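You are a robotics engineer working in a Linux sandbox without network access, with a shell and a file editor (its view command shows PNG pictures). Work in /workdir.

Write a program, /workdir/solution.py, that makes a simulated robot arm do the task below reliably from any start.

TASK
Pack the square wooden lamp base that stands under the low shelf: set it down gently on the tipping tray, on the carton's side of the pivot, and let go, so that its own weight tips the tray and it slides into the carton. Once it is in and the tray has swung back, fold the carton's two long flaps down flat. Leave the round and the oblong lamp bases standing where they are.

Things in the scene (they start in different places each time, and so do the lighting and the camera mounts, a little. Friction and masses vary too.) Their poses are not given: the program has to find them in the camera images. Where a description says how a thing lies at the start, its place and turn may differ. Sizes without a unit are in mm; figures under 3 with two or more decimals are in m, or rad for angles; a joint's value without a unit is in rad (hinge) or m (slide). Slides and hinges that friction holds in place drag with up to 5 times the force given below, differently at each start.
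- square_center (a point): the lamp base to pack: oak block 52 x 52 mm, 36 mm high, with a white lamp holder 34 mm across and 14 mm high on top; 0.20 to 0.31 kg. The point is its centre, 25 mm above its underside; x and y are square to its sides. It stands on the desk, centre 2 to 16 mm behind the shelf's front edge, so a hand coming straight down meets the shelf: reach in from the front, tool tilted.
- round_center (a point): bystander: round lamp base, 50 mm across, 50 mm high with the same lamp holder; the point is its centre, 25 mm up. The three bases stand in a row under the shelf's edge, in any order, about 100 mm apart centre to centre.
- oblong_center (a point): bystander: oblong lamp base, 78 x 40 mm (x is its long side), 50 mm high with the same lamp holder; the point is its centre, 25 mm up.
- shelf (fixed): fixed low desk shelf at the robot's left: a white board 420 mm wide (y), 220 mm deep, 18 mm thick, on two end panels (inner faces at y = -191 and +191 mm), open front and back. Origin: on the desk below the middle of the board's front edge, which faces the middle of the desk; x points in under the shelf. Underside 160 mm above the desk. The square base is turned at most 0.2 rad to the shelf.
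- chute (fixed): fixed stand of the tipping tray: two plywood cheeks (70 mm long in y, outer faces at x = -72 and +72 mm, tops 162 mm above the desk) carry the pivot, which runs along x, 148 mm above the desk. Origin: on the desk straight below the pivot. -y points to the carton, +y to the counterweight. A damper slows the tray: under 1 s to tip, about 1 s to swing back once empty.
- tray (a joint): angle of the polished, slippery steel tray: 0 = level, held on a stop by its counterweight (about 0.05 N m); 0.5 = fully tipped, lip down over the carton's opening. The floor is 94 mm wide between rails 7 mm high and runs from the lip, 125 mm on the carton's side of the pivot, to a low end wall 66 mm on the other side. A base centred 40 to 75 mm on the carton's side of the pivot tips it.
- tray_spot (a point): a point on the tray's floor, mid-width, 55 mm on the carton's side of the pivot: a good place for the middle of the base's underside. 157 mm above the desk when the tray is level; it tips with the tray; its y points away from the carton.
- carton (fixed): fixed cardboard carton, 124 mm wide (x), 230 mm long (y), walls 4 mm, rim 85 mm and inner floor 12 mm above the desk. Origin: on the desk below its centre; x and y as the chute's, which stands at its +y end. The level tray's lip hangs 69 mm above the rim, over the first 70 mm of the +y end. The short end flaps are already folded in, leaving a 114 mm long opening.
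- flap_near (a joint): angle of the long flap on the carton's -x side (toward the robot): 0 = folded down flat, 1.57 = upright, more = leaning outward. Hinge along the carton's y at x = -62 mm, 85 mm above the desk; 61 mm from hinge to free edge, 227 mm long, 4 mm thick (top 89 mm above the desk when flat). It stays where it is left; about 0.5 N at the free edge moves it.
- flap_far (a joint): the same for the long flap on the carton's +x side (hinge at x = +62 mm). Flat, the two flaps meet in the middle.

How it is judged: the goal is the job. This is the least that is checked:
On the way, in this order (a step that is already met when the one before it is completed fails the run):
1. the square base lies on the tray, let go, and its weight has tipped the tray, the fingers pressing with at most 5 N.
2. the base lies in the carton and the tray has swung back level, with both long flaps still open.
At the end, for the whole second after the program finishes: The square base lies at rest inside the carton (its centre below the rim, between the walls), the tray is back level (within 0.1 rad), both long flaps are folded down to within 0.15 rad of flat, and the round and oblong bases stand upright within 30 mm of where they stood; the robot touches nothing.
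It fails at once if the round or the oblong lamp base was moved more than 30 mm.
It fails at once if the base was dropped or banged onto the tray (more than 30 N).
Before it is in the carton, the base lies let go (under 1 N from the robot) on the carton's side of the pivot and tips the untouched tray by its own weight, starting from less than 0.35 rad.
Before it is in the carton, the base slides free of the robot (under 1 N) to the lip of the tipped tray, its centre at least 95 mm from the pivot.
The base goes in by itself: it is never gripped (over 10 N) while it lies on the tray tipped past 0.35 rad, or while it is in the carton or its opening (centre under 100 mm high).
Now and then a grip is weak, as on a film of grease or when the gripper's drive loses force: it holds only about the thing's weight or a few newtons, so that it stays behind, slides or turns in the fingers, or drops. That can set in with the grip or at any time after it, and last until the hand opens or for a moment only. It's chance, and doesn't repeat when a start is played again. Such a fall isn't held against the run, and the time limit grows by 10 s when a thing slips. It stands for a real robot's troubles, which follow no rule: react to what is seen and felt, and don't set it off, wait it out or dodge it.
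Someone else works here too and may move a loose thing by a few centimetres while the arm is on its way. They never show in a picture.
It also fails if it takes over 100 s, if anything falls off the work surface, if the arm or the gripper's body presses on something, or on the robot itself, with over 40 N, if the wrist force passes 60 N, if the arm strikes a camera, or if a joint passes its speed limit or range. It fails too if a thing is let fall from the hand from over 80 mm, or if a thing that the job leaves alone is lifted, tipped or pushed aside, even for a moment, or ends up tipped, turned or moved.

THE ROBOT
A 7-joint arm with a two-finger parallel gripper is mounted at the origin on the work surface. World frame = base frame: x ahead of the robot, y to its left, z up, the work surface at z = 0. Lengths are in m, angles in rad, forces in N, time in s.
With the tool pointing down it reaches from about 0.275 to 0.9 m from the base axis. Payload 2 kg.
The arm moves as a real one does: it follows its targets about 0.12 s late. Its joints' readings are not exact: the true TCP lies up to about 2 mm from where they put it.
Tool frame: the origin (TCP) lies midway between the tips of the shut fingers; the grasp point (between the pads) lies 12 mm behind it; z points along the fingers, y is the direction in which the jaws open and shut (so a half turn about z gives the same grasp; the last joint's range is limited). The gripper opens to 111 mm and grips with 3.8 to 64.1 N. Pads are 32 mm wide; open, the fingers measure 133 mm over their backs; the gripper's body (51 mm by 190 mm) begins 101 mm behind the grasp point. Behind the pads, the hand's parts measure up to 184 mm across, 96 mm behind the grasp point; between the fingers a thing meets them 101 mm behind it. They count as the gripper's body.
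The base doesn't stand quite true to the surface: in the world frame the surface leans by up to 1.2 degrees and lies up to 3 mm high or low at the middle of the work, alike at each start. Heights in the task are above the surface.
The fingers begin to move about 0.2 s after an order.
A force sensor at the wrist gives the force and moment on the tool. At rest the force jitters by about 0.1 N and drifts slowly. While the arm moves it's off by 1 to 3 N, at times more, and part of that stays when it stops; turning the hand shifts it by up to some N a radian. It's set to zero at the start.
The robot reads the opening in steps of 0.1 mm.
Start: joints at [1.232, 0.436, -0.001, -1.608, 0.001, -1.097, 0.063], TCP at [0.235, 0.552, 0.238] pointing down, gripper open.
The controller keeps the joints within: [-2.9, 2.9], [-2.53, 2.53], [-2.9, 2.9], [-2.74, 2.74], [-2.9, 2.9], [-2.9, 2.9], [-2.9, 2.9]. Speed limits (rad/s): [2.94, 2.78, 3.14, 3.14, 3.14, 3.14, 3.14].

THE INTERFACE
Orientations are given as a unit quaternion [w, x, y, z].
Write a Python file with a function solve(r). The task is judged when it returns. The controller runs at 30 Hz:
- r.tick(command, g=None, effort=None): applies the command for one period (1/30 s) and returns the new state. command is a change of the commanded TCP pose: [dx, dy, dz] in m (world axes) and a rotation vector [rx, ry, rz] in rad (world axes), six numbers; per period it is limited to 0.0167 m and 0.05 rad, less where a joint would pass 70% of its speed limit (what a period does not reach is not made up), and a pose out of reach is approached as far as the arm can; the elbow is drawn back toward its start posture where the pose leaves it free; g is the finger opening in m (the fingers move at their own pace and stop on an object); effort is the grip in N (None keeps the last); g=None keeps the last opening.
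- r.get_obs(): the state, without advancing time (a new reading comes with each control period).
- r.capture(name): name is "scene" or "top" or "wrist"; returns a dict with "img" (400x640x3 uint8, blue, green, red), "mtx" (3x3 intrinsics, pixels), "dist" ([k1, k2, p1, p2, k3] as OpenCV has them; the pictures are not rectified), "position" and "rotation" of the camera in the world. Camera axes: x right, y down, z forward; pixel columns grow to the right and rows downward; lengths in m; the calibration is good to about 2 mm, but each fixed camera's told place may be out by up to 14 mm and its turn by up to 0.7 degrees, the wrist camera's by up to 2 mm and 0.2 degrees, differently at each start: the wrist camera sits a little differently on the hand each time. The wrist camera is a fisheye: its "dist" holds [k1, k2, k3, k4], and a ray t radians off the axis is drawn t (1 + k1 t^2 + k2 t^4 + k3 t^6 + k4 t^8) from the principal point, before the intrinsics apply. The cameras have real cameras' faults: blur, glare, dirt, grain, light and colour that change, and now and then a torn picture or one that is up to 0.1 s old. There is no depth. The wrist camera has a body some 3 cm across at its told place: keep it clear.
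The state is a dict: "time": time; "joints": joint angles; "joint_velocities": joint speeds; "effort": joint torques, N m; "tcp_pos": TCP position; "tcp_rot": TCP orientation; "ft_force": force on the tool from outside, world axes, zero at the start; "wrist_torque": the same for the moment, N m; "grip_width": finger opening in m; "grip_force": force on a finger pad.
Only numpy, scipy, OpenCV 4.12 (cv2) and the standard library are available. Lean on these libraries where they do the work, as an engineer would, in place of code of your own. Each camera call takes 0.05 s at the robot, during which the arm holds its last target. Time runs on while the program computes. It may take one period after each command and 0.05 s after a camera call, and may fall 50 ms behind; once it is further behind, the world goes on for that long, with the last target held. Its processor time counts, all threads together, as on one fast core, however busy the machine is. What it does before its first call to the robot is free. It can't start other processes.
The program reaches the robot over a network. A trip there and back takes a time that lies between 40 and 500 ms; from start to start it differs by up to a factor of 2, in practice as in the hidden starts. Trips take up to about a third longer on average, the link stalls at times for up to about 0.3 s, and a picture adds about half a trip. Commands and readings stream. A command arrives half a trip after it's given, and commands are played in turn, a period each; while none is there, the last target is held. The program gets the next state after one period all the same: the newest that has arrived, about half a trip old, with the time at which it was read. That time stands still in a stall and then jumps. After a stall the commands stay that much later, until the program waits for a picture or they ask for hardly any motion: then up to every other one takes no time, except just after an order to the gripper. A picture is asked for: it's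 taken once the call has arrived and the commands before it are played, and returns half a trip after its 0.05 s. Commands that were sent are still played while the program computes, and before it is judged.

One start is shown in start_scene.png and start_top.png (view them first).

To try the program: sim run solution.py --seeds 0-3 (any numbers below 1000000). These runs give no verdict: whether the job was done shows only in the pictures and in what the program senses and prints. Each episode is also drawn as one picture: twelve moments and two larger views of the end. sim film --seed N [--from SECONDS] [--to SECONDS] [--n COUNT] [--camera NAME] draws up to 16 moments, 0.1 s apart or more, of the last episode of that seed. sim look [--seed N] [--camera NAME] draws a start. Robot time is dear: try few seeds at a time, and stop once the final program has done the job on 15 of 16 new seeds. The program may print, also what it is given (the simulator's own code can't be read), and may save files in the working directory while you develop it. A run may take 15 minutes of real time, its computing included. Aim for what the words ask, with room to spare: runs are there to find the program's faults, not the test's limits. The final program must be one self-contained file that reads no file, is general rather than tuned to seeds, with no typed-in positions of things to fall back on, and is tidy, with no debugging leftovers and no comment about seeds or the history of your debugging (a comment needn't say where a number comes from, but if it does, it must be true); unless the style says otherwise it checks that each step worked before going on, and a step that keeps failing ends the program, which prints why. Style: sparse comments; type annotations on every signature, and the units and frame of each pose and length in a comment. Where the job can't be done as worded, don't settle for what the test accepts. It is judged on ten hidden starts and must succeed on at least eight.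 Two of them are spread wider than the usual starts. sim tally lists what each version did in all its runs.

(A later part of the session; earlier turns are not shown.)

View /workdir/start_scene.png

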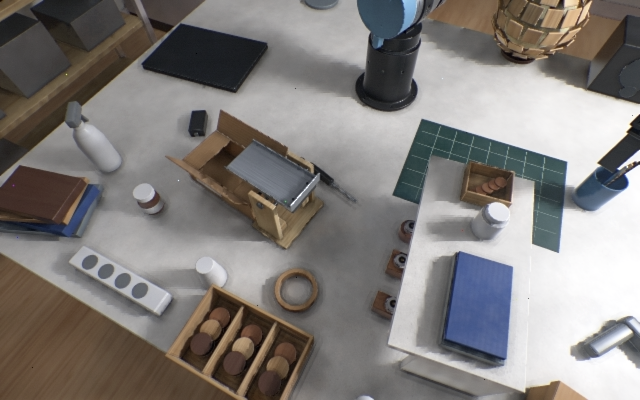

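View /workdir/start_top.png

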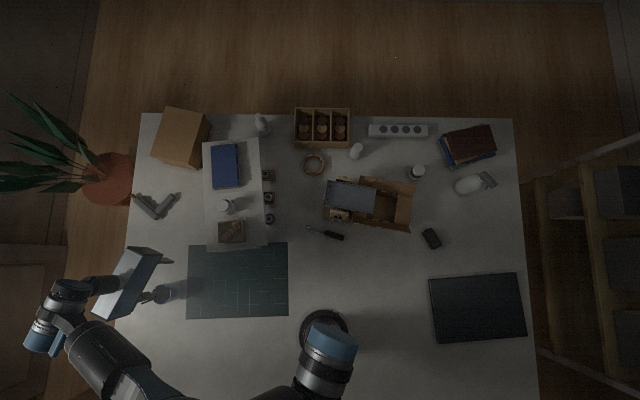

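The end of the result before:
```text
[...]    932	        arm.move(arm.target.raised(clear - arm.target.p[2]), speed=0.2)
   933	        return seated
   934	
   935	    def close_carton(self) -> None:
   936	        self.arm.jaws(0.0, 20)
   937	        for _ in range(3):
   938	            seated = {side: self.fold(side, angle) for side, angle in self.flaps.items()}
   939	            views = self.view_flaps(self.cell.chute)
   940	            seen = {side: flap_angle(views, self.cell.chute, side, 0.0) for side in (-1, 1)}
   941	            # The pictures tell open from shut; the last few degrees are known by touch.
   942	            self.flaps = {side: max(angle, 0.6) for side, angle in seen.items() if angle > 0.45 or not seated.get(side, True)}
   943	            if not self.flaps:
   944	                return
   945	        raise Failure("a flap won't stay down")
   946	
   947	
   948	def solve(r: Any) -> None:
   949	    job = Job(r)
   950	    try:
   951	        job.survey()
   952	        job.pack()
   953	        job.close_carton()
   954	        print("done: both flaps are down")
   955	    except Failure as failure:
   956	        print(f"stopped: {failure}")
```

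```bash
cd /workdir; sed -n 282,700p solution.py; awk 'length>120{print NR}' solution.py | tr '\n' ' '
```

```text
            for z, (point, (dx, dy, _), *_) in zip(levels, moved(model, placed(yaw=yaw))):
                j, i = (point[:2] / self.cell).round().astype(int) + margin
                a, b = padded[z][:, i:i + rows, j:j + columns]
                score += float(dy * dy - dx * dx) * a - float(2 * dx * dy) * b
        best, found = (scores.max(0) * gate).astype(np.float32), []
        for _ in range(count):
            j, i = cv2.minMaxLoc(best)[3]
            found.append(placed(self.x[i, j], self.y[i, j], self.floor, yaws[scores[:, i, j].argmax()]))
            cv2.circle(best, (j, i), int(0.03 / self.cell), -1e9, -1)
        return found


# ---------------------------------------------------------------- finding things

@dataclass
class Cell:
    """The fixed things: world poses of the desk's surface, the shelf and the chute."""

    desk: Pose
    shelf: Pose
    chute: Pose

    def on_desk(self, pose: Pose, height: float = 0.0) -> Pose:
        """The pose levelled to the desk and put height m above it."""
        x, y, _ = self.desk.local(pose.p)
        return self.desk * placed(x, y, height, pose.yaw)


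def best_of(fits: list[tuple[Pose, float]], least: float, what: str) -> Pose:
    pose, score = max(fits, key=lambda fit: fit[1])
    if score < least:
        raise Failure(f"{what} not found (match {score:.2f})")
    return pose


def find_chute(views: list[View]) -> Pose:
    guesses = Sweep(views, (0.2, 0.9, -0.5, 0.3), 0.004).peaks(CHUTE, np.arange(-0.8, 0.8, 0.05), 3)
    return best_of([refine(views, CHUTE, g, (0.01, 0.01, 0.008, 0, 0, 0.06), 15) for g in guesses], 0.65, "chute")


def find_shelf(views: list[View]) -> Pose:
    guesses = Sweep(views[:2], (0.15, 0.9, 0.0, 0.6), 0.004).peaks(SHELF, np.arange(0.8, 2.35, 0.025), 4)
    shelf = best_of([refine(views, SHELF, g, (0.014, 0.03, 0.012, 0, 0, 0.04), 20) for g in guesses], 0.5, "shelf")
    return refine(views, SHELF, shelf, (0.006, 0.01, 0.006, 0.025, 0, 0.015), 40)[0]


def fit_cell(views: list[View], shelf: Pose, chute: Pose) -> Cell:
    chute = refine(views, CHUTE, chute, (0.008, 0.008, 0.01, 0.03, 0.03, 0.03), 50)[0]
    feet = np.vstack([chute.at([[0, 0, 0], [0, CARTON_Y, 0]]), shelf.at([[0, -0.2, 0], [0, 0.2, 0]])])
    damping = [0.3, 0, 0]  # the slope along x is poorly seen, and is known to be small
    dx, dy, z = np.linalg.lstsq(np.vstack([np.c_[feet[:, :2], np.ones(4)], damping]), np.r_[feet[:, 2], 0], rcond=None)[0]
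    cell = Cell(Pose(z * UP, Rot.from_rotvec([dy, -dx, 0])), shelf, chute)
    cell.chute = best_of([refine(views, CHUTE, cell.on_desk(chute), (0.004, 0.004, 0.005, 0, 0, 0.015), 40)], 0.65, "chute")
    return cell


def find_row(views: list[View], cell: Cell, least: float, known: list[Pose] | None = None) -> list[Pose]:
    """Square, oblong and round base: the best way to hand the three shapes out over three places."""
    corners = cell.shelf.at(box_corners((-0.13, -0.23, 0), (0.13, 0.23, 0)))
    (x0, y0, _), (x1, y1, _) = corners.min(0), corners.max(0)
    sweep = Sweep(views, (x0, x1, y0, y1), 0.002, cell.shelf.p[2])
    gate = (abs(cell.shelf.local(sweep.points)[:, :2]) < (0.085, 0.18)).all(1).reshape(sweep.x.shape)
    fits = []
    for k, (model, span) in enumerate(((SQUARE, np.pi / 2), (OBLONG, np.pi), (ROUND, 0.1))):
        likely = [known[k]] if known else [cell.shelf * placed(0.008, y) for y in (-0.1, 0, 0.1)]
        guesses = likely + sweep.peaks(moved(model, placed(z=BLOCK_HEIGHT / 2)), np.arange(0, span, 0.13), 4, gate)
        found = [refine(views, model, cell.on_desk(g, BLOCK_HEIGHT / 2), (0.008, 0.008, 0, 0, 0, 0.2), 18) for g in guesses]
        astray = [min(np.linalg.norm((pose.p - place.p)[:2]) for place in likely) > 0.02 for pose, _ in found]
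        fits.append([(pose, score - 0.15 * off) for (pose, score), off in zip(found, astray)])
        if known and k > 0:  # a bystander that is out of sight is taken to stand where it stood
            fits[k].append((known[k], 0.55))
    rows = [row for row in product(*fits) if all(np.linalg.norm(row[i][0].p - row[i - 1][0].p) > 0.04 for i in range(3))]
    if not rows:
        raise Failure("the three lamp bases were not found")
    square, oblong, round_ = max(rows, key=lambda row: sum(score for _, score in row))
    return [best_of([square], least, "square base"), oblong[0], round_[0]]


def wood_at(views: list[View], base: Pose, spots: Array) -> tuple[Array, Array, Array]:
    """Wood colour at spots (n, 2, 3: place in m and normal, base frame), how squarely each is faced, and its mask."""
    points, normals, result = base.at(spots[:, 0]), base.R.apply(spots[:, 1]), []
    for view in views:
        sight, pixels = view.camera.p - points, view.project(points)[None]
        facing = np.maximum((sight * normals).sum(1) / np.linalg.norm(sight, axis=1), 0)
        result.append([sample(view.wood, pixels)[0], facing, sample(view.mask, pixels)[0]])
    return tuple(np.concatenate(result, axis=1))


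def colour_match(views: list[View], base: Pose) -> float:
    """From 0 to 1: how well, at this world pose, the block shows wood and the holder's top doesn't."""
    half, eye = np.array([BLOCK, BLOCK, BLOCK_HEIGHT]) / 2, np.eye(3)
    corners = np.array([[np.insert([u, v], axis, sign) * half, sign * eye[axis]]
                        for axis, sign, u, v in product(range(3), (-1, 1), (-0.7, 0.7), (-0.7, 0.7))])
    wood, facing, seen = wood_at(views, base, corners)
    match = (np.clip(wood / 0.3, 0, 1) * facing * seen).sum() / (facing * (0.4 + 0.6 * seen)).sum()
    level = max((wood * facing * seen).sum() / ((facing * seen).sum() + 1e-9), 0.2)
    for z, wooden in ((-BLOCK_HEIGHT / 2, 1), (BASE_HEIGHT - BLOCK_HEIGHT / 2, 0)):
        middle = np.array([[(x, y, z), np.sign(z) * UP] for x, y in product((-0.007, 0.007), repeat=2)])
        wood, facing, seen = wood_at(views, base, middle)
        wrong = abs(np.clip((wood / level - 0.35) / 0.4, 0, 1) - wooden)
        match *= 1 - 0.7 * (wrong * facing * seen).mean()
    return float(match)


def woodiness(views: list[View], place: Array) -> float:
    """From 0 to 1: how much wood colour shows around a world point (m), in the views that see it."""
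    points = place + np.array(list(product((-0.015, 0, 0.015), (-0.015, 0, 0.015), (-0.015, 0))))
    pixels = [view.project(points)[None] for view in views]
    seen = np.array([sample(view.mask, at) for view, at in zip(views, pixels)])
    wood = np.array([np.clip(sample(view.wood, at) / 0.3, 0, 1) for view, at in zip(views, pixels)])
    return float((wood * seen).sum() / (seen.sum() + 1))


def underside(base: Pose) -> float:
    """World height (m) of the square base's lowest point."""
    return float(base.at(SQUARE[:, 0])[:, 2].min())


def find_fallen(views: list[View], earlier: list[View], cell: Cell, bystanders: list[Pose], near: Array) -> tuple[Pose, float]:
    """The square base on any of its faces, on the desk or the tray, around the world point near (m).

    Wood that the earlier views showed too counts for less, except in the row under the shelf.
    """
    window, hidden = (near[0] - 0.25, near[0] + 0.25, near[1] - 0.25, near[1] + 0.2), fixtures(cell)
    views_at = {0.0: [view.without(hidden) for view in views], TRAY_FLOOR: views}
    earlier = [view.without(hidden) for view in earlier]

    def judged(guess: Pose, floor: float, reach: Any, rounds: int) -> tuple[float, Pose, float]:
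        pose, score = refine(views_at[floor], SQUARE, guess, reach, rounds, cell.desk.R)
        score *= colour_match(views_at[floor], pose)
        x, y, _ = cell.shelf.local(pose.p)
        if not floor and (x < -0.07 or abs(y) > 0.19):
            score *= 1 - 0.7 * woodiness(earlier, pose.p)
        sunk = cell.on_desk(pose, floor).p[2] - underside(pose)
        return score - 15 * max(abs(sunk) - 0.004, 0), pose, floor

    fits = []
    for floor, floor_views in views_at.items():
        sweep = Sweep(floor_views, window, 0.0025, cell.on_desk(placed(*near), floor).p[2])
        x, y, _ = cell.chute.local(sweep.points).T
        free = (abs(x) < 0.04) & (y > -0.11) & (y < 0.06) if floor else (abs(x) > 0.08) | (y > 0.06) | (y < -0.3)
        for other in bystanders:
            free &= np.linalg.norm(sweep.points - other.p, axis=1) > 0.045
        gate = np.clip(cv2.GaussianBlur(sweep.plane(0.036)[1], (0, 0), 6) / 0.2, 0.3, 1) * free.reshape(sweep.x.shape)
        for roll, height, span in ((0, 0.018, np.pi / 2), (np.pi / 2, 0.026, 2 * np.pi), (np.pi, 0.032, np.pi / 2)):
            lying = Pose(height * UP, Rot.from_euler("x", roll))
            for guess in sweep.peaks(moved(SQUARE, lying), np.arange(0, span, 0.157), 1 if floor else 6, gate):
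                fits.append(judged(cell.on_desk(guess, floor) * lying, floor, (0.007, 0.007, 0, 0, 0, 0.15), 15))
    fits.sort(key=lambda fit: -fit[0])
    leaning = max((judged(pose, floor, (0.008, 0.008, 0.012, 0.45, 0.45, 0.3), 40) for _, pose, floor in fits[:4]), key=lambda fit: fit[0])
    score, pose, _ = leaning if leaning[0] > 1.3 * fits[0][0] else fits[0]
    return pose, score


def find_in_hand(view: View, held: Pose) -> Pose:
    """The base's pose in the tool frame: as it was gripped, unless it has clearly slid or turned."""
    expected = view.tcp * held
    plain = refine([view], SQUARE, expected, (0.003, 0.003, 0.003, 0, 0, 0), 15)[1]
    pose, score = refine([view], SQUARE, expected, (0.022, 0.002, 0.025, 0, 0.9, 0), 60, view.tcp.R)
    return view.tcp.inv() * pose if score > max(plain + 0.2, 0.75) else held


def flap_pose(chute: Pose, side: int, angle: float) -> Pose:
    """World pose of the flap on the carton's -x (side -1) or +x (side 1) side."""
    return chute * Pose(np.array([side * HINGE_X, CARTON_Y, RIM]), Rot.from_euler("y", side * angle))


def hinge_angle(views: list[View], parts: list[Array], pose_at: Callable[[float], Pose], angles: Array) -> float:
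    """The angle at which every part of a hinged thing finds support in every view."""
    poses = [pose_at(angle) for angle in angles]
    places, turns = np.array([pose.p for pose in poses]), np.array([pose.R.as_matrix() for pose in poses])
    support = [np.maximum(agreement([view], part, places, turns), 0) + 0.2 for view in views for part in parts]
    return float(angles[np.prod(support, axis=0).argmax()])


def flap_angle(views: list[View], chute: Pose, side: int, least: float) -> float:
    parts = [part * (-side, 1, 1) for part in FLAP]
    return hinge_angle(views, parts, lambda angle: flap_pose(chute, side, angle), np.arange(least, 2.8, 0.015))


def tray_angle(views: list[View], chute: Pose) -> float:
    pivot = placed(z=PIVOT_HEIGHT)
    return hinge_angle(views, [TRAY], lambda angle: chute * Pose(pivot.p, Rot.from_euler("x", angle)) * pivot.inv(),
                       np.arange(-0.15, 0.56, 0.01))


def carton_change(before: View, after: View, chute: Pose) -> float:
    """How much the carton's inside differs, in log brightness, between two pictures from one place."""
    x, y = np.meshgrid(np.arange(-0.04, 0.04, 0.001), np.arange(-0.052, 0.012, 0.001) + CARTON_Y)
    opening = chute.at(np.c_[x.ravel(), y.ravel(), np.full(x.size, RIM)]).reshape(*x.shape, 3)
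    change = sample(after.tones, after.project(opening)) - sample(before.tones, before.project(opening))
    detail = cv2.GaussianBlur(change, (0, 0), 2.5) - cv2.GaussianBlur(change, (0, 0), 20)
    return float(np.percentile(np.linalg.norm(detail, axis=2), 95))


# ---------------------------------------------------------------- planning a grasp

@dataclass
class Box:
    """An obstacle: corners low and high (m) in the frame of its world pose."""

    pose: Pose
    low: Any
    high: Any

    def distance(self, points: Array) -> Array:
        """Signed distance (m) of world points."""
        local = (points - self.pose.p) @ self.pose.R.as_matrix()
        out = np.maximum(self.low - local, local - self.high)
        return np.linalg.norm(np.maximum(out, 0), axis=-1) + np.minimum(out.max(-1), 0)


@dataclass
class Grasp:
    """World TCP poses from the grasp out to free air; the jaws' opening and the least clearance (m).

    In a tight spot the hand is skewed (rad, about z) to the base, which turns square as the jaws shut.
    """

    path: list[Pose]
    skew: float
    opening: float
    clearance: float

    def lifted(self, height: float) -> Pose:
        """The world TCP pose on the way out that lies height m above the grasp."""
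        way = self.path[1].p - self.path[0].p
        return Pose(self.path[0].p + way * height / way[2], self.path[0].R)

    @property
    def pace(self) -> float:
        """A speed (m/s) along the path that suits the room there is."""
        return 0.24 if self.clearance > 0.015 else 0.12


def tool(yaw: float, tilt: float = 0.0) -> Rot:
    """Fingers down, camera on the side that yaw points to; tilt swings the fingertips that way."""
    return Rot.from_euler("ZYX", [yaw, -tilt, np.pi])


def fixtures(cell: Cell) -> list[Box]:
    shelf, chute = cell.shelf, cell.chute
    return [Box(shelf, (0, -0.21, 0.16), (0.22, 0.21, 0.178)),
            Box(shelf, (0.04, -0.21, 0.178), (0.22, 0.21, 0.26)),  # what stands on the shelf
            Box(shelf, (0, -0.21, 0), (0.22, -0.191, 0.16)),
            Box(shelf, (0, 0.191, 0), (0.22, 0.21, 0.16)),
            Box(chute, (-0.08, -0.05, 0), (0.08, 0.056, 0.012)),
            Box(chute, (-0.05, -0.125, 0.12), (0.05, 0.066, 0.150)),
            Box(chute, (-0.05, 0.062, 0.12), (0.05, 0.067, 0.181)),
            Box(chute, (-0.085, -0.035, 0), (-0.06, 0.035, 0.162)),
            Box(chute, (0.06, -0.035, 0), (0.08, 0.035, 0.162)),
            Box(chute, (-0.062, CARTON_Y - 0.115, 0), (0.062, CARTON_Y + 0.115, RIM)),
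            Box(chute, (-0.095, CARTON_Y - 0.115, RIM), (0.095, CARTON_Y + 0.115, 0.146))]


def finger_points(opening: float) -> Array:
    """Points (m, tool frame) on the backs of the fingers."""
    back = opening / 2 + FINGER_THICKNESS
    return np.array(list(product((-0.016, 0, 0.016), (-back, back), np.linspace(-0.1, 0, 9))))


def hand_points() -> Array:
    """Points (m, tool frame) on the open fingers, the gripper's body, the camera and the wrist."""
    body = product((-0.026, 0.026), np.linspace(-0.095, 0.095, 15), np.linspace(-0.2, -0.108, 9))
    camera = product((0.052, 0.088), (-0.027, 0.009), (-0.215, -0.18))
    wrist = [(0.05 * np.cos(a), 0.05 * np.sin(a), z) for a in np.arange(8) * np.pi / 4 for z in (-0.22, -0.26, -0.3)]
    return np.array([*finger_points(0.078), *body, *camera, *wrist])


def plan_grasp(base: Pose, cell: Cell, bystanders: list[Pose]) -> Grasp:
    """The heading, tilt, opening and way out that keep hand and base furthest from everything else."""
    fixed, hand, ample = fixtures(cell), hand_points(), 0.022
    others = [Box(bystanders[0], (-0.039, -0.02, -0.018), (0.039, 0.02, 0.032)),
              Box(Pose(bystanders[1].p, cell.shelf.R), (-0.025, -0.025, -0.018), (0.025, 0.025, 0.032))]
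    axes = base.R.as_matrix()
    centre = base.p + (0.008 if abs(axes[2, 2]) > 0.7 else 0.014) * UP
    yaws = [np.arctan2(s * axes[0, k], -s * axes[1, k]) for k in (0, 1) for s in (-1, 1) if abs(axes[2, k]) < 0.6]
    yaws = [yaw for yaw in yaws if -1.2 < yaw - np.arctan2(base.p[1], base.p[0]) < 2.25]  # the last joint's range
    x, y, _ = cell.shelf.local(base.p)
    ways = [0.055 * UP]
    if x > -0.06 and abs(y) < 0.25:
        ways = [cell.shelf.R.apply([min(out - x, 0), 0, rise]) for out in (-0.06, -0.045) for rise in (0.055, 0.085, 0.11)]

    def room(points: Array, obstacles: list[Box]) -> float:
        return min(obstacle.distance(points).min() for obstacle in obstacles)

    stances = []
    for yaw, skew, tilt in product(yaws, np.linspace(-0.2, 0.2, 5), np.arange(0, 0.86, 0.03)):
        turn = tool(yaw + skew, tilt)
        pose = Pose(centre + turn.apply([0, 0, PAD_DEPTH]), turn)
        awkward = 0.006 * tilt + 0.02 * abs(skew) + 0.002 * abs(yaw - np.pi / 2)
        stances.append((min(room(pose.at(hand), fixed), ample) - awkward, awkward, pose, float(skew)))
    stances.sort(key=lambda stance: -stance[0])

    block, plans = base.at(SQUARE[::3, 0]), []
    for (_, awkward, pose, skew), way in product(stances[:10], ways):
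        top = way + (cell.chute.p[2] + CARRY_HEIGHT - centre[2] - way[2]) * UP
        shifts = np.vstack([np.linspace(0 * way, way, 6), np.linspace(way, top, 9)[1:]])[:, None]
        space = min(room(pose.at(hand) + shifts, fixed), room(block + shifts[2:], fixed))
        for opening in (0.06, 0.066, 0.072, 0.078, 0.086):
            inside = (opening - BLOCK * (np.cos(skew) + abs(np.sin(skew)))) / 2
            outside = room(pose.at(finger_points(opening)) + shifts[:6], others)
            merit = min(space, ample) + 1.5 * min(inside, outside, 0.012) - awkward - 0.01 * opening - 0.01 * way[2]
            plans.append((merit, Grasp([Pose(pose.p + s, pose.R) for s in (0 * way, way, top)], skew, opening, min(space, outside))))
    if not plans or (best := max(plans, key=lambda plan: plan[0])[1]).clearance < -0.002:
        raise Failure("there is no room for the hand around the square base")
    return best


# ---------------------------------------------------------------- the arm

class Arm:
    """Streams smooth moves and keeps track of the commanded TCP pose (world)."""

    def __init__(self, robot: Any) -> None:
        self.robot = robot
        self.state = robot.get_obs()
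        self.target = self.tcp

    @property
    def tcp(self) -> Pose:
        return Pose(np.array(self.state["tcp_pos"]), Rot.from_quat(self.state["tcp_rot"], scalar_first=True))

    def step(self, pose: Pose, opening: float | None = None, effort: float | None = None) -> None:
        change = np.r_[pose.p - self.target.p, (pose.R * self.target.R.inv()).as_rotvec()]
        self.state = self.robot.tick(change.tolist(), opening, effort)
        self.target = pose

    def wait(self, seconds: float) -> None:
        for _ in range(round(seconds * RATE)):
            self.step(self.target)

    def move(self, *poses: Pose, speed: Any = 0.3, stop: Callable[[], bool] | None = None) -> bool:
        """Passes through world TCP poses at speed m/s (one figure, or one per leg). False if stopped on the way."""
        start = self.target
        knots = [np.r_[pose.p, (pose.R * start.R.inv()).as_rotvec()] for pose in (start, *poses)]
        track = [knots[0]] * 5
        for a, b, v in zip(knots, knots[1:], np.broadcast_to(speed, len(poses))):
            seconds = max(np.linalg.norm((b - a)[:3]) / v, np.linalg.norm((b - a)[3:]) / 0.9)
            track.extend(np.linspace(a, b, int(seconds * RATE) + 2)[1:])
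        window = np.hanning(13)[1:-1]
        for point in convolve1d(np.array(track + [knots[-1]] * 5), window / window.sum(), axis=0, mode="nearest"):
            self.step(Pose(point[:3], Rot.from_rotvec(point[3:]) * start.R))
            if stop and stop():
                return False
        return True

    def settle(self) -> None:
        """Waits out the link's delay; makes up for any motion that the controller's limits cut short."""
        for _ in range(2):
            due = self.state["time"] + 0.6
            if self.until(lambda: self.state["time"] > due and np.linalg.norm(self.tcp.p - self.target.p) < 0.004, 1.6):
                return
            goal, self.target = self.target, self.tcp
            self.move(goal, speed=0.1)
        raise Failure("the arm can't reach its target")

    def force(self) -> Array:
        """Mean wrist force at rest (N, world)."""
        readings = []
        for _ in range(6):
            self.step(self.target)
            readings.append(self.state["ft_force"])
        return np.mean(readings, axis=0)

    def reach(self, *poses: Pose, speed: Any) -> bool:
        """A move that backs off to where it met something, if it does."""
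        zero = np.array(self.state["ft_force"])
        if self.move(*poses, speed=speed, stop=lambda: bool(np.linalg.norm(self.state["ft_force"] - zero) > 10)):
            return True
        self.move(Pose(self.tcp.p + 0.005 * UP, self.target.R))
        return False

    def jaws(self, opening: float, effort: float | None = None) -> None:
        self.step(self.target, opening, effort)

    def until(self, done: Callable[[], bool], seconds: float) -> bool:
        for _ in range(round(seconds * RATE)):
            self.step(self.target)
            if done():
                return True
        return False

    def release(self, opening: float) -> None:
        self.jaws(opening)
        if not self.until(lambda: abs(self.state["grip_width"] - opening) < 0.002, 3):
            raise Failure("the gripper doesn't open")

    def lost_hold(self) -> bool:
        return bool(abs(self.state["grip_width"] - BLOCK) > 0.005)

    def look(self) -> View:
        self.wait(0.3)
        shot = self.robot.capture("wrist")
        self.state = self.robot.get_obs()
        if np.linalg.norm(self.tcp.p - self.target.p) > 0.004:
            self.settle()
            shot = self.robot.capture("wrist")
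        return View(shot, self.tcp, self.state["grip_width"])

    def look_from(self, *poses: Pose) -> View:
        self.move(*poses)
        return self.look()


# ---------------------------------------------------------------- the job

def over_chute(chute: Pose, x: float, y: float, z: float, tilt: float = 0.0) -> Pose:
    """World TCP pose for a place (m) in the chute's frame, jaws across the tray."""
    return chute * Pose(np.array([x, y, z]), tool(np.pi / 2, tilt))


class Job:
    def __init__(self, robot: Any) -> None:
        self.arm = Arm(robot)
        self.fallen = False

    def survey(self) -> None:
        """Finds the shelf, the chute, the flaps' angles and the three bases."""
116 155 232 233 278 332 334 348 353 400 431 563 585 762 809 942
```

```bash
cd /workdir; PYTHONPATH=dev python3 - <<'E'
from ed import *
rep('        self.img = shot["img"]\n','')
rep("0.062, 0.061\n\n\n","0.062, 0.061\n\n")
rep("RATE = 30\n","RATE = 30  # Hz\n")
rep("GRIP_FORCE = 45.0\n","GRIP_FORCE = 45.0  # N\n")
rep('''            finger = box_corners((-0.017, side * (opening / 2 + 0.001), -0.09), (0.017, side * (opening / 2 + 0.015), 0.001))
''','''            pad, back = side * (opening / 2 + 0.001), side * (opening / 2 + 0.015)
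            finger = box_corners((-0.017, pad, -0.09), (0.017, back, 0.001))
''')
rep('"""A wrist picture with its calibration; the hand is masked out."""','"""A wrist picture, taken at a world TCP pose and a jaw opening (m); the hand is masked out."""')
rep('''    """The rim of an upright cylinder; up is 1 for a top rim, -1 for a bottom one."""
    turns = np.arange(count) * 2 * np.pi / count
    return np.array([[(radius * c, radius * s, z), (-s, c, 0), (c, s, 0), up * UP] for c, s in zip(np.cos(turns), np.sin(turns))])
''','''    """The rim of an upright cylinder (m, model frame); up is 1 for a top rim, -1 for a bottom one."""
    turns = np.arange(count) * 2 * np.pi / count
    return np.array([[(radius * c, radius * s, z), (-s, c, 0), (c, s, 0), up * UP]
                     for c, s in zip(np.cos(turns), np.sin(turns))])
''')
rep("step: float = 0.007) -> Array:\n    edges, eye","step: float = 0.007) -> Array:\n    \"\"\"The edges of a box with corners low and high (m, model frame).\"\"\"\n    edges, eye")
rep("def tray_model() -> Array:\n",'def tray_model() -> Array:\n    """The level tray (m, chute frame)."""\n')
rep("def stand_model() -> Array:\n",'def stand_model() -> Array:\n    """The cheeks\' tops and the carton\'s far end flap (m, chute frame)."""\n')
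rep("def shelf_model() -> Array:\n",'def shelf_model() -> Array:\n    """The board (m, shelf frame)."""\n')
rep("A long flap in its own frame: origin mid-hinge, x toward the free edge, z out of its outer face.","A long flap's free edge and far end (m; origin mid-hinge, x toward the free edge, z out of its outer face).")
rep('''def refine(views: list[View], model: Array, guess: Pose, reach: Any, rounds: int = 30, axes: Rot | None = None) -> tuple[Pose, float]:
    """The best world pose within reach (3 shifts in m, 3 turns in rad; along axes, else the guess's own) and its score."""''','''def refine(views: list[View], model: Array, guess: Pose, reach: Any, rounds: int = 30,
           axes: Rot | None = None) -> tuple[Pose, float]:
    """The best world pose within reach (3 shifts in m, 3 turns in rad; in axes or the guess's own), and its score."""''')
rep('''        padded = {z: np.pad(self.plane(z)[0].transpose(2, 0, 1), ((0, 0), (margin, margin), (margin, margin))) for z in set(levels)}
''','''        border = ((0, 0), (margin, margin), (margin, margin))
        padded = {z: np.pad(self.plane(z)[0].transpose(2, 0, 1), border) for z in set(levels)}
''')
rep('"""The best separate places for the model\'s level, upward edges."""','"""The best separate world poses for the model\'s level, upward edges."""')
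rep("def find_chute(views: list[View]) -> Pose:\n",'def find_chute(views: list[View]) -> Pose:\n    """A first world pose of the chute, searched for over the desk in front of the robot."""\n')
rep("def find_shelf(views: list[View]) -> Pose:\n",'def find_shelf(views: list[View]) -> Pose:\n    """The shelf\'s world pose, searched for at the robot\'s left in the first two views."""\n')
between("def fit_cell(","def find_row(",'''def fit_cell(views: list[View], shelf: Pose, chute: Pose) -> Cell:
    """Lays the desk's plane through the feet of chute and shelf (world poses), and refits the chute on it."""
    chute = refine(views, CHUTE, chute, (0.008, 0.008, 0.01, 0.03, 0.03, 0.03), 50)[0]
    feet = np.vstack([chute.at([[0, 0, 0], [0, CARTON_Y, 0]]), shelf.at([[0, -0.2, 0], [0, 0.2, 0]])])
    damping = [0.3, 0, 0]  # the slope along x is poorly seen, and is known to be small
    terms = np.vstack([np.c_[feet[:, :2], np.ones(4)], damping])
    dx, dy, z = np.linalg.lstsq(terms, np.r_[feet[:, 2], 0], rcond=None)[0]
    cell = Cell(Pose(z * UP, Rot.from_rotvec([dy, -dx, 0])), shelf, chute)
    fit = refine(views, CHUTE, cell.on_desk(chute), (0.004, 0.004, 0.005, 0, 0, 0.015), 40)
    cell.chute = best_of([fit], 0.65, "chute")
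    return cell


''')
rep('"""Square, oblong and round base: the best way to hand the three shapes out over three places."""','"""World poses of the square, oblong and round base: the best way to share three places among the shapes."""')
rep('''        found = [refine(views, model, cell.on_desk(g, BLOCK_HEIGHT / 2), (0.008, 0.008, 0, 0, 0, 0.2), 18) for g in guesses]
''','''        found = [refine(views, model, cell.on_desk(guess, BLOCK_HEIGHT / 2), (0.008, 0.008, 0, 0, 0, 0.2), 18)
                 for guess in guesses]
''')
rep('''    rows = [row for row in product(*fits) if all(np''','''    rows = [row for row in product(*fits)
            if all(np''')
rep("cell: Cell, bystanders: list[Pose], near: Array) -> tuple[Pose, float]:\n    \"\"\"The square base on any of its faces, on the desk or the tray, around the world point near (m).","cell: Cell, bystanders: list[Pose],\n                near: Array) -> tuple[Pose, float]:\n    \"\"\"World pose and score of the square base, on any face, on the desk or the tray around the world point near (m).")
rep('''    leaning = max((judged(pose, floor, (0.008, 0.008, 0.012, 0.45, 0.45, 0.3), 40) for _, pose, floor in fits[:4]), key=lambda fit: fit[0])
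''','''    leaning = max((judged(pose, floor, (0.008, 0.008, 0.012, 0.45, 0.45, 0.3), 40) for _, pose, floor in fits[:4]),
                  key=lambda fit: fit[0])
''')
rep("def fixtures(cell: Cell) -> list[Box]:\n",'def fixtures(cell: Cell) -> list[Box]:\n    """Shelf, stand, tray and open carton as boxes (m, in the shelf\'s or the chute\'s frame)."""\n')
rep('''        ways = [cell.shelf.R.apply([min(out - x, 0), 0, rise]) for out in (-0.06, -0.045) for rise in (0.055, 0.085, 0.11)]
''','''        ways = [cell.shelf.R.apply([min(out - x, 0), 0, rise])
                for out, rise in product((-0.06, -0.045), (0.055, 0.085, 0.11))]
''')
rep('''        for opening in (0.06, 0.066''','''        path = [Pose(pose.p + shift, pose.R) for shift in (0 * way, way, top)]
        for opening in (0.06, 0.066''')
rep("Grasp([Pose(pose.p + s, pose.R) for s in (0 * way, way, top)], skew","Grasp(path, skew")
between("    def settle(","    def force(",'''    def on_target(self, slack: float = 1.0) -> bool:
        error = self.target.inv() * self.tcp
        return bool(np.linalg.norm(error.p) < 0.004 * slack and error.R.magnitude() < 0.03 * slack)

    def settle(self) -> None:
        """Waits out the link's delay; makes up for any motion that the controller's limits cut short."""
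        due = self.state["time"] + 0.6
        if self.until(lambda: self.state["time"] > due and self.on_target(), 1.6):
            return
        goal, self.target = self.target, self.tcp
        self.move(goal, speed=0.1)
        self.wait(0.7)
        if not self.on_target(slack=3):
            raise Failure("the arm can't reach its target")

''')
rep("if np.linalg.norm(self.tcp.p - self.target.p) > 0.004:","if not self.on_target():")
rep('"""A move that backs off to where it met something, if it does."""','"""A move through world TCP poses that backs off, and returns False, if it meets something."""')
rep("effort: float | None = None) -> None:\n        self.step(self.target, opening, effort)",'effort: float | None = None) -> None:\n        """Orders an opening (m) and a grip (N) without waiting."""\n        self.step(self.target, opening, effort)')
rep('''class Job:
    def __init__''','''class Job:
    """The steps of the task, and what is known of the scene."""

    cell: Cell
    base: Pose  # the square base where it was last known to be, world
    bystanders: list[Pose]  # the oblong and the round base, world
    flaps: dict[int, float]  # side (-1 near, 1 far) to angle, rad, of the flaps that are still open
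    first_views: list[View]
    empty_carton: View

    def __init__''')
rep('''                arm.move(Pose(np.r_[grasp.path[1].p[:2], arm.target.p[2]], grasp.path[1].R), grasp.path[1], speed=grasp.pace)
''','''                arm.move(grasp.path[1].at_height(arm.target.p[2]), grasp.path[1], speed=grasp.pace)
''')
rep('''    @property
    def yaw(self)''','''    def at_height(self, z: float) -> Pose:
        return self.raised(z - self.p[2])

    @property
    def yaw(self)''')
rep('''        over = Pose(np.r_[spot.p[:2], grasp.path[2].p[2]], spot.R)
        if arm.move(*grasp.path[1:], over, spot.raised(0.035), speed=(grasp.pace / 2, grasp.pace, 0.25, 0.15), stop=arm.lost_hold):
''','''        route = [*grasp.path[1:], spot.at_height(grasp.path[2].p[2]), spot.raised(0.035)]
        if arm.move(*route, speed=(grasp.pace / 2, grasp.pace, 0.25, 0.15), stop=arm.lost_hold):
''')
rep("arm.move(Pose(np.r_[spot.p[:2], arm.target.p[2]], spot.R))","arm.move(spot.at_height(arm.target.p[2]))")
rep("spot.raised(self.cell.chute.at([0, TRAY_SPOT, TRAY_FLOOR])[2] - spot.p[2])","spot.at_height(self.cell.chute.at([0, TRAY_SPOT, TRAY_FLOOR])[2])")
rep("arm.target.raised(0.25 - arm.target.p[2])","arm.target.at_height(0.25)")
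rep("Pose(np.r_[beside.p[:2], clear], beside.R)","beside.at_height(clear)")
rep("arm.target.raised(clear - arm.target.p[2])","arm.target.at_height(clear)")
rep("Lowers the base until the tray is felt, and lets go.","Lowers the base, held at this pose in the tool frame, until the tray is felt, and lets go.")
rep('''            self.flaps = {side: max(angle, 0.6) for side, angle in seen.items() if angle''','''            self.flaps = {side: max(angle, 0.6) for side, angle in seen.items()
                          if angle''')
rep('''        arm, stage = self.arm, 2 if self.arm.target.p[2] - self.base.p[2] > 0.12 else 1
''','''        arm = self.arm
        stage = 2 if arm.target.p[2] - self.base.p[2] > 0.12 else 1  # the pose of the grasp's path to go to next
''')
rep('''            self.first_views, self.empty_carton = views, self.view_inside()
''','''            self.first_views, self.empty_carton = views, self.view_inside()
            print(f"square base at {self.base.p.round(3)}, chute at {self.cell.chute.p.round(3)}")
''')
rep('''                self.base, self.fallen = pose, True
''','''                self.base, self.fallen = pose, True
                print(f"square base found again at {pose.p.round(3)}")
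''')
save()
E
awk 'length>120{print NR}' solution.py; python3 -c "import solution"; md5sum solution.py; sim run solution.py --seeds 100-103
```

```text
f321c9ea4e03e13137eebef61f3fc44d  solution.py
seed 100: ran (60.58 s, 3.46 s of it while the program computed)
  peaks (forces smoothed over 0.04 s; joint_speed as a share of its limit): {'wrist_N': 18.71, 'joint_speed': 0.4}
  printed:
    square base at [0.482 0.251 0.013], chute at [ 0.588 -0.055 -0.004]
    the base is seen in the carton and the tray is level
    done: both flaps are down
seed 101: ran (58.38 s, 3.33 s of it while the program computed)
  peaks (forces smoothed over 0.04 s; joint_speed as a share of its limit): {'wrist_N': 17.89, 'joint_speed': 0.4}
  printed:
    square base at [0.476 0.254 0.011], chute at [ 0.508 -0.126 -0.004]
    the base is seen in the carton and the tray is level
    done: both flaps are down
seed 102: ran (75.27 s, 3.33 s of it while the program computed)
  peaks (forces smoothed over 0.04 s; joint_speed as a share of its limit): {'wrist_N': 14.45, 'joint_speed': 0.49}
  printed:
    square base at [0.579 0.34  0.011], chute at [ 0.486 -0.038 -0.005]
    the base is seen in the carton and the tray is level
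    stopped: a flap won't stay down
seed 103: ran (58.94 s, 3.41 s of it while the program computed)
  peaks (forces smoothed over 0.04 s; joint_speed as a share of its limit): {'wrist_N': 15.0, 'joint_speed': 0.4}
  printed:
    square base at [0.652 0.282 0.012], chute at [ 0.527 -0.086 -0.002]
    the base is seen in the carton and the tray is level
    done: both flaps are down
seed 100 drawn, picture: /workdir/pics/film_31_100.png
seed 101 drawn, picture: /workdir/pics/film_31_101.png
seed 102 drawn, picture: /workdir/pics/film_31_102.png
seed 103 drawn, picture: /workdir/pics/film_31_103.png
4 run
```

View /workdir/pics/film_31_102.png

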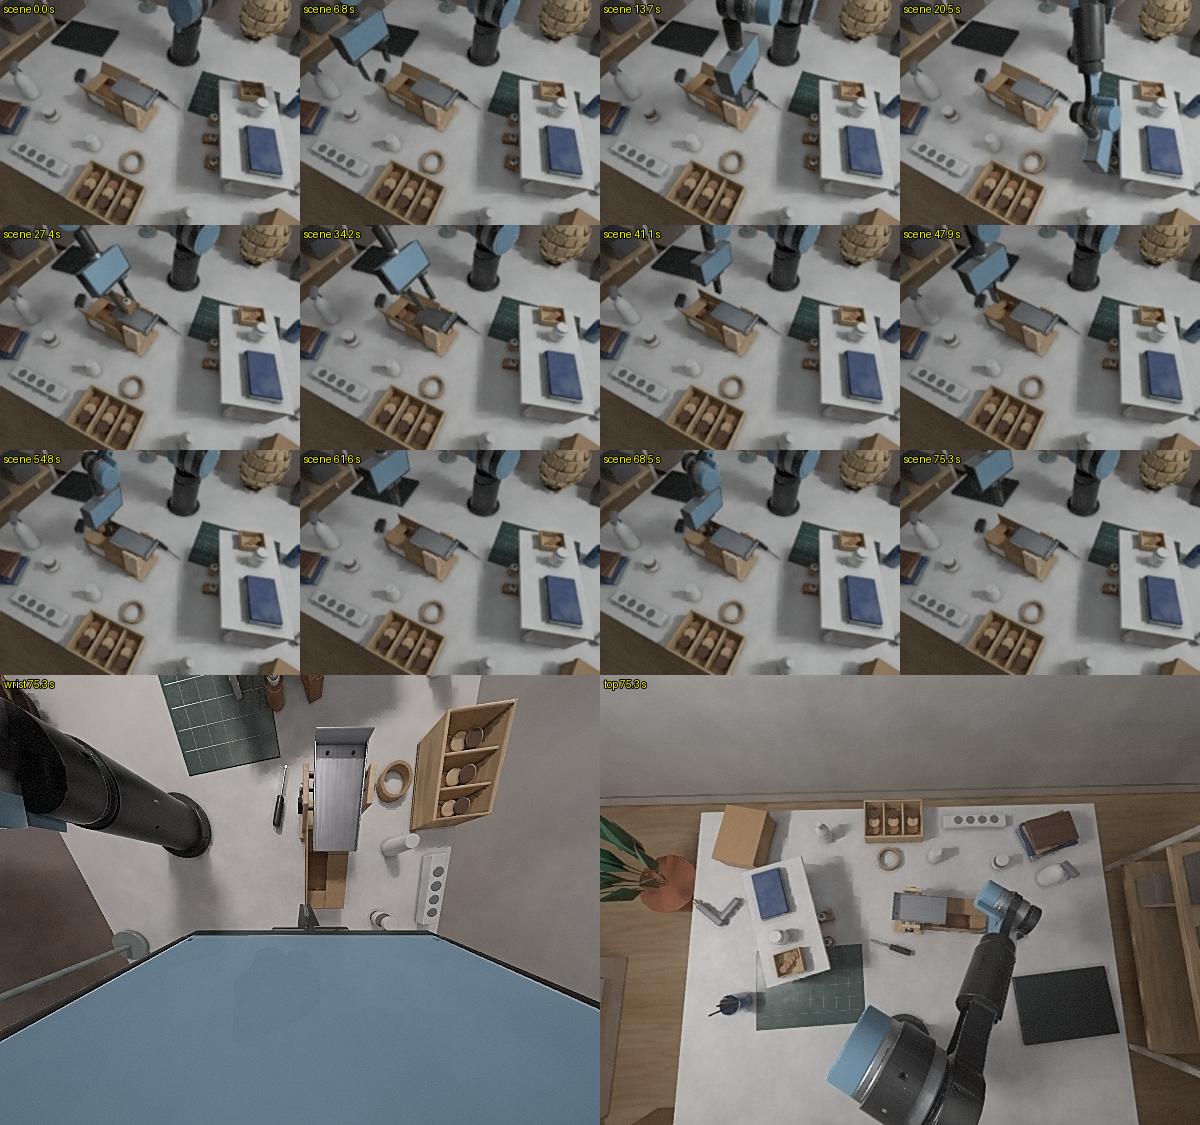

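```bash
cd /workdir; sim run dev/rec.py --seeds 102 | tail -6 | cut -c1-200; f=$(ls -t data/r_* | head -1); python3 dev/show.py $f 2,3,11,12; cat > dev/t11.py <<'E'
from dbg import *
sys.path.insert(0,'/workdir')
import solution as V
P,L,d=pickle.load(open(sys.argv[1],'rb'));W=[mk(V,c) for c in P]
ch=V.Pose(d['chute'][0],Rot.from_rotvec(d['chute'][1]));A=np.arange(0,2.8,.04)
for ids in ([2,3],[11,12]):
    for side in (-1,):
        print(V.flap_angle([W[i] for i in ids],ch,side,1.2),V.flap_angle([W[i] for i in ids],ch,side,0))
        for i in ids:
          for nm,m in zip(('free','end'),V.FLAP):
            ps_=[V.flap_pose(ch,side,a) for a in A]
            sc=V.agreement([W[i]],m*(-side,1,1),np.array([q.p for q in ps_]),np.array([q.R.as_matrix() for q in ps_]))
            print(f'{i:2d}',f'{side:2d}',f'{nm:4s}',''.join(str(int(np.clip(x*5,0,9))) if x>.2 else '.' for x in sc))
E
python3 dev/t11.py $f; python3 dev/log.py $f 37 46 6
```

View /workdir/a.png

```text
    the base is seen in the carton and the tray is level
    stopped: a flap won't stay down
    {'desk': (array([-0.    , -0.    , -0.0061]), array([-0.0063, -0.0019,  0.    ])), 'shelf': (array([ 0.4817,  0.3032, -0.0071]), array([-0.0017, -0.0022,  1.8508])), 'chute': (array([ 0.4862, -0.0
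    data/r_219118501.pkl cpu 4.3
seed 102 drawn, picture: /workdir/pics/film_32_102.png
1 run
2.0999999999999943 2.1
 2 -1 free ..............223222222....3634........11.2111...12588753211..........
 2 -1 end  5555666555556655554433221...........11223344556778888765433222111111..
 3 -1 free .................................11.1543...........36852..............
 3 -1 end  777777766655444333322222211111........11......1235688754321111........
1.484999999999998 0.09
11 -1 free 32221.........11221.133222121.4311..15762.............................
11 -1 end  566677777766554433322211.........13577521.............................
12 -1 free 2233333322211.....................11272273............................
12 -1 end  5565554432211.........................................................
37.16 [ 0.4632 -0.2464  0.2076] [-0.2  0.2 -0.2] [ 0.39 -0.03 -0.  ] 0.064 0.0 
37.35 [ 0.4635 -0.2457  0.2071] [-0.   0.4 -0.6] [ 0.38 -0.04 -0.  ] 0.064 0.0 
37.53 [ 0.4631 -0.2455  0.2068] [ 0.   0.3 -0.2] [ 0.39 -0.04 -0.01] 0.064 0.0 
38.19 [ 0.4634 -0.2454  0.2069] [-0.1  0.1 -0.2] [ 0.39 -0.04  0.01] 0.064 0.0 
38.38 [ 0.4635 -0.2454  0.2069] [-0.2  0.2 -0.1] [ 0.38 -0.03 -0.  ] 0.064 0.0 
38.60 [ 0.4619 -0.2438  0.2054] [ 1.5 -0.1  0.3] [ 0.36 -0.16  0.04] 0.0577 0.0 
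38.68 [ 0.4526 -0.2401  0.2019] [1.  0.5 0.5] [ 0.35 -0.16  0.04] 0.0372 0.0 
38.97 [ 0.3931 -0.2282  0.1925] [-2.6  0.2 -0.6] [ 0.15  0.22 -0.04] 0.0004 0.0 
39.18 [ 0.3748 -0.2173  0.1843] [2.7 1.2 0.8] [ 0.19 -0.07  0.01] 0.0004 0.0 
39.39 [ 0.3472 -0.2164  0.1685] [-1.3 -1.5  0.8] [-0.04  0.1   0.  ] 0.0004 0.0 
39.58 [ 0.3478 -0.2131  0.1446] [ 0.3  1.2 -1.2] [0.01 0.01 0.  ] 0.0004 0.0 
39.77 [ 0.3475 -0.212   0.1252] [ 0.6  0.4 -0.5] [ 0.01 -0.   -0.  ] 0.0004 0.0 
39.96 [ 0.3468 -0.2127  0.1196] [ 0.  -0.4 -0. ] [-0.01  0.   -0.  ] 0.0004 0.0 
40.20 [ 0.3473 -0.2128  0.1202] [-0.4 -0.  -0.1] [0.01 0.03 0.  ] 0.0004 0.0 
40.40 [ 0.354  -0.2151  0.1215] [-0.6  0.1  1. ] [-0.01  0.03 -0.  ] 0.0004 0.0 
40.59 [ 0.3644 -0.2155  0.1236] [-4.7 -0.8  3.6] [-0.09  0.84  0.  ] 0.0004 2.0 
40.80 [ 0.3798 -0.2168  0.1278] [-1.5 -0.2  2.8] [-0.04  0.36 -0.  ] 0.0004 0.9 
41.00 [ 0.392  -0.2179  0.1285] [-0.3  0.5  1.7] [0.01 0.18 0.01] 0.0004 0.6 
41.18 [ 0.3851 -0.216   0.127 ] [ 0.7  0.4 -0.7] [ 0.01 -0.1   0.  ] 0.0004 0.0 
41.37 [ 0.3635 -0.2147  0.1293] [-1.4  0.2  0.1] [ 0.01  0.12 -0.  ] 0.0004 0.0 
41.60 [ 0.3616 -0.2144  0.1344] [ 0.1  0.2 -1.4] [ 0.01  0.01 -0.  ] 0.0004 0.0 
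41.80 [ 0.3628 -0.2152  0.1662] [-0.2  0.5  0.4] [-0.    0.01  0.  ] 0.0004 0.0 
41.93 [ 0.3643 -0.2156  0.1808] [-0.7  0.9  1.1] [ 0.  0. -0.] 0.0004 0.0 
42.20 [ 0.3779 -0.2175  0.1814] [-0.1  0.   0.5] [ 0.02  0.15 -0.01] 0.0004 0.0 
42.36 [ 0.4204 -0.222   0.1811] [-1.1 -0.9 -0.7] [0.01 0.01 0.  ] 0.0004 0.0 
42.60 [ 0.4906 -0.2293  0.1794] [ 0.7  0.8 -0.2] [ 0.    0.01 -0.  ] 0.0004 0.0 
42.79 [ 0.5456 -0.2352  0.1788] [-0.5  0.2 -1.2] [-0.01 -0.06 -0.  ] 0.0004 0.0 
42.96 [ 0.5741 -0.2373  0.1688] [ 1.8 -0.1  0.1] [-0.01 -0.15 -0.  ] 0.0004 0.0 
43.20 [ 0.5753 -0.238   0.1459] [-0.3  0.5  1.2] [0.   0.02 0.  ] 0.0004 0.0 
43.40 [ 0.575  -0.2377  0.1269] [-0.4  0.8 -1.2] [ 0.    0.01 -0.  ] 0.0004 0.0 
43.59 [ 0.5754 -0.238   0.1244] [-0.   0.1 -0.3] [-0. -0. -0.] 0.0004 0.0 
43.81 [ 0.5758 -0.238   0.1251] [ 0.2 -0.1 -0.1] [-0.   -0.02 -0.01] 0.0004 0.0 
43.94 [ 0.5721 -0.2373  0.1247] [-0.2 -0.4 -0.9] [-0.01 -0.03  0.01] 0.0004 0.0 
44.19 [ 0.5548 -0.2353  0.1278] [0.4 0.5 0.3] [ 0.14 -0.16 -0.  ] 0.0004 0.3 
44.41 [ 0.5392 -0.234   0.1297] [1.3 0.5 1.4] [ 0.09 -0.2   0.  ] 0.0004 0.5 
44.59 [ 0.5278 -0.233   0.1278] [0.3 0.2 0.6] [ 0.03 -0.12  0.  ] 0.0004 0.5 
44.77 [ 0.5173 -0.2317  0.1237] [ 0.3 -0.1  1. ] [-0.01 -0.16  0.01] 0.0004 0.4 
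44.99 [ 0.5067 -0.2306  0.1162] [ 1.  -0.7  0.3] [-0.03 -0.23  0.01] 0.0004 0.4 
45.17 [ 0.4999 -0.2299  0.1087] [ 0.8 -0.3  0.4] [ 0.01 -0.21  0.01] 0.0004 0.3 
45.39 [ 0.4945 -0.2294  0.0985] [ 0.4 -0.1  0.8] [-0.03 -0.15  0.01] 0.0004 0.3 
45.60 [ 0.4925 -0.2292  0.0937] [0.2 0.4 0.4] [-0.   -0.12 -0.  ] 0.0004 0.2 
45.79 [ 0.4917 -0.2291  0.0921] [-0.  -0.1  0.4] [-0.   -0.1   0.01] 0.0004 0.2 
46.00 [ 0.4917 -0.2292  0.0919] [0.1 0.4 0.6] [ 0.11 -0.08  0.  ] 0.0004 0.2
```

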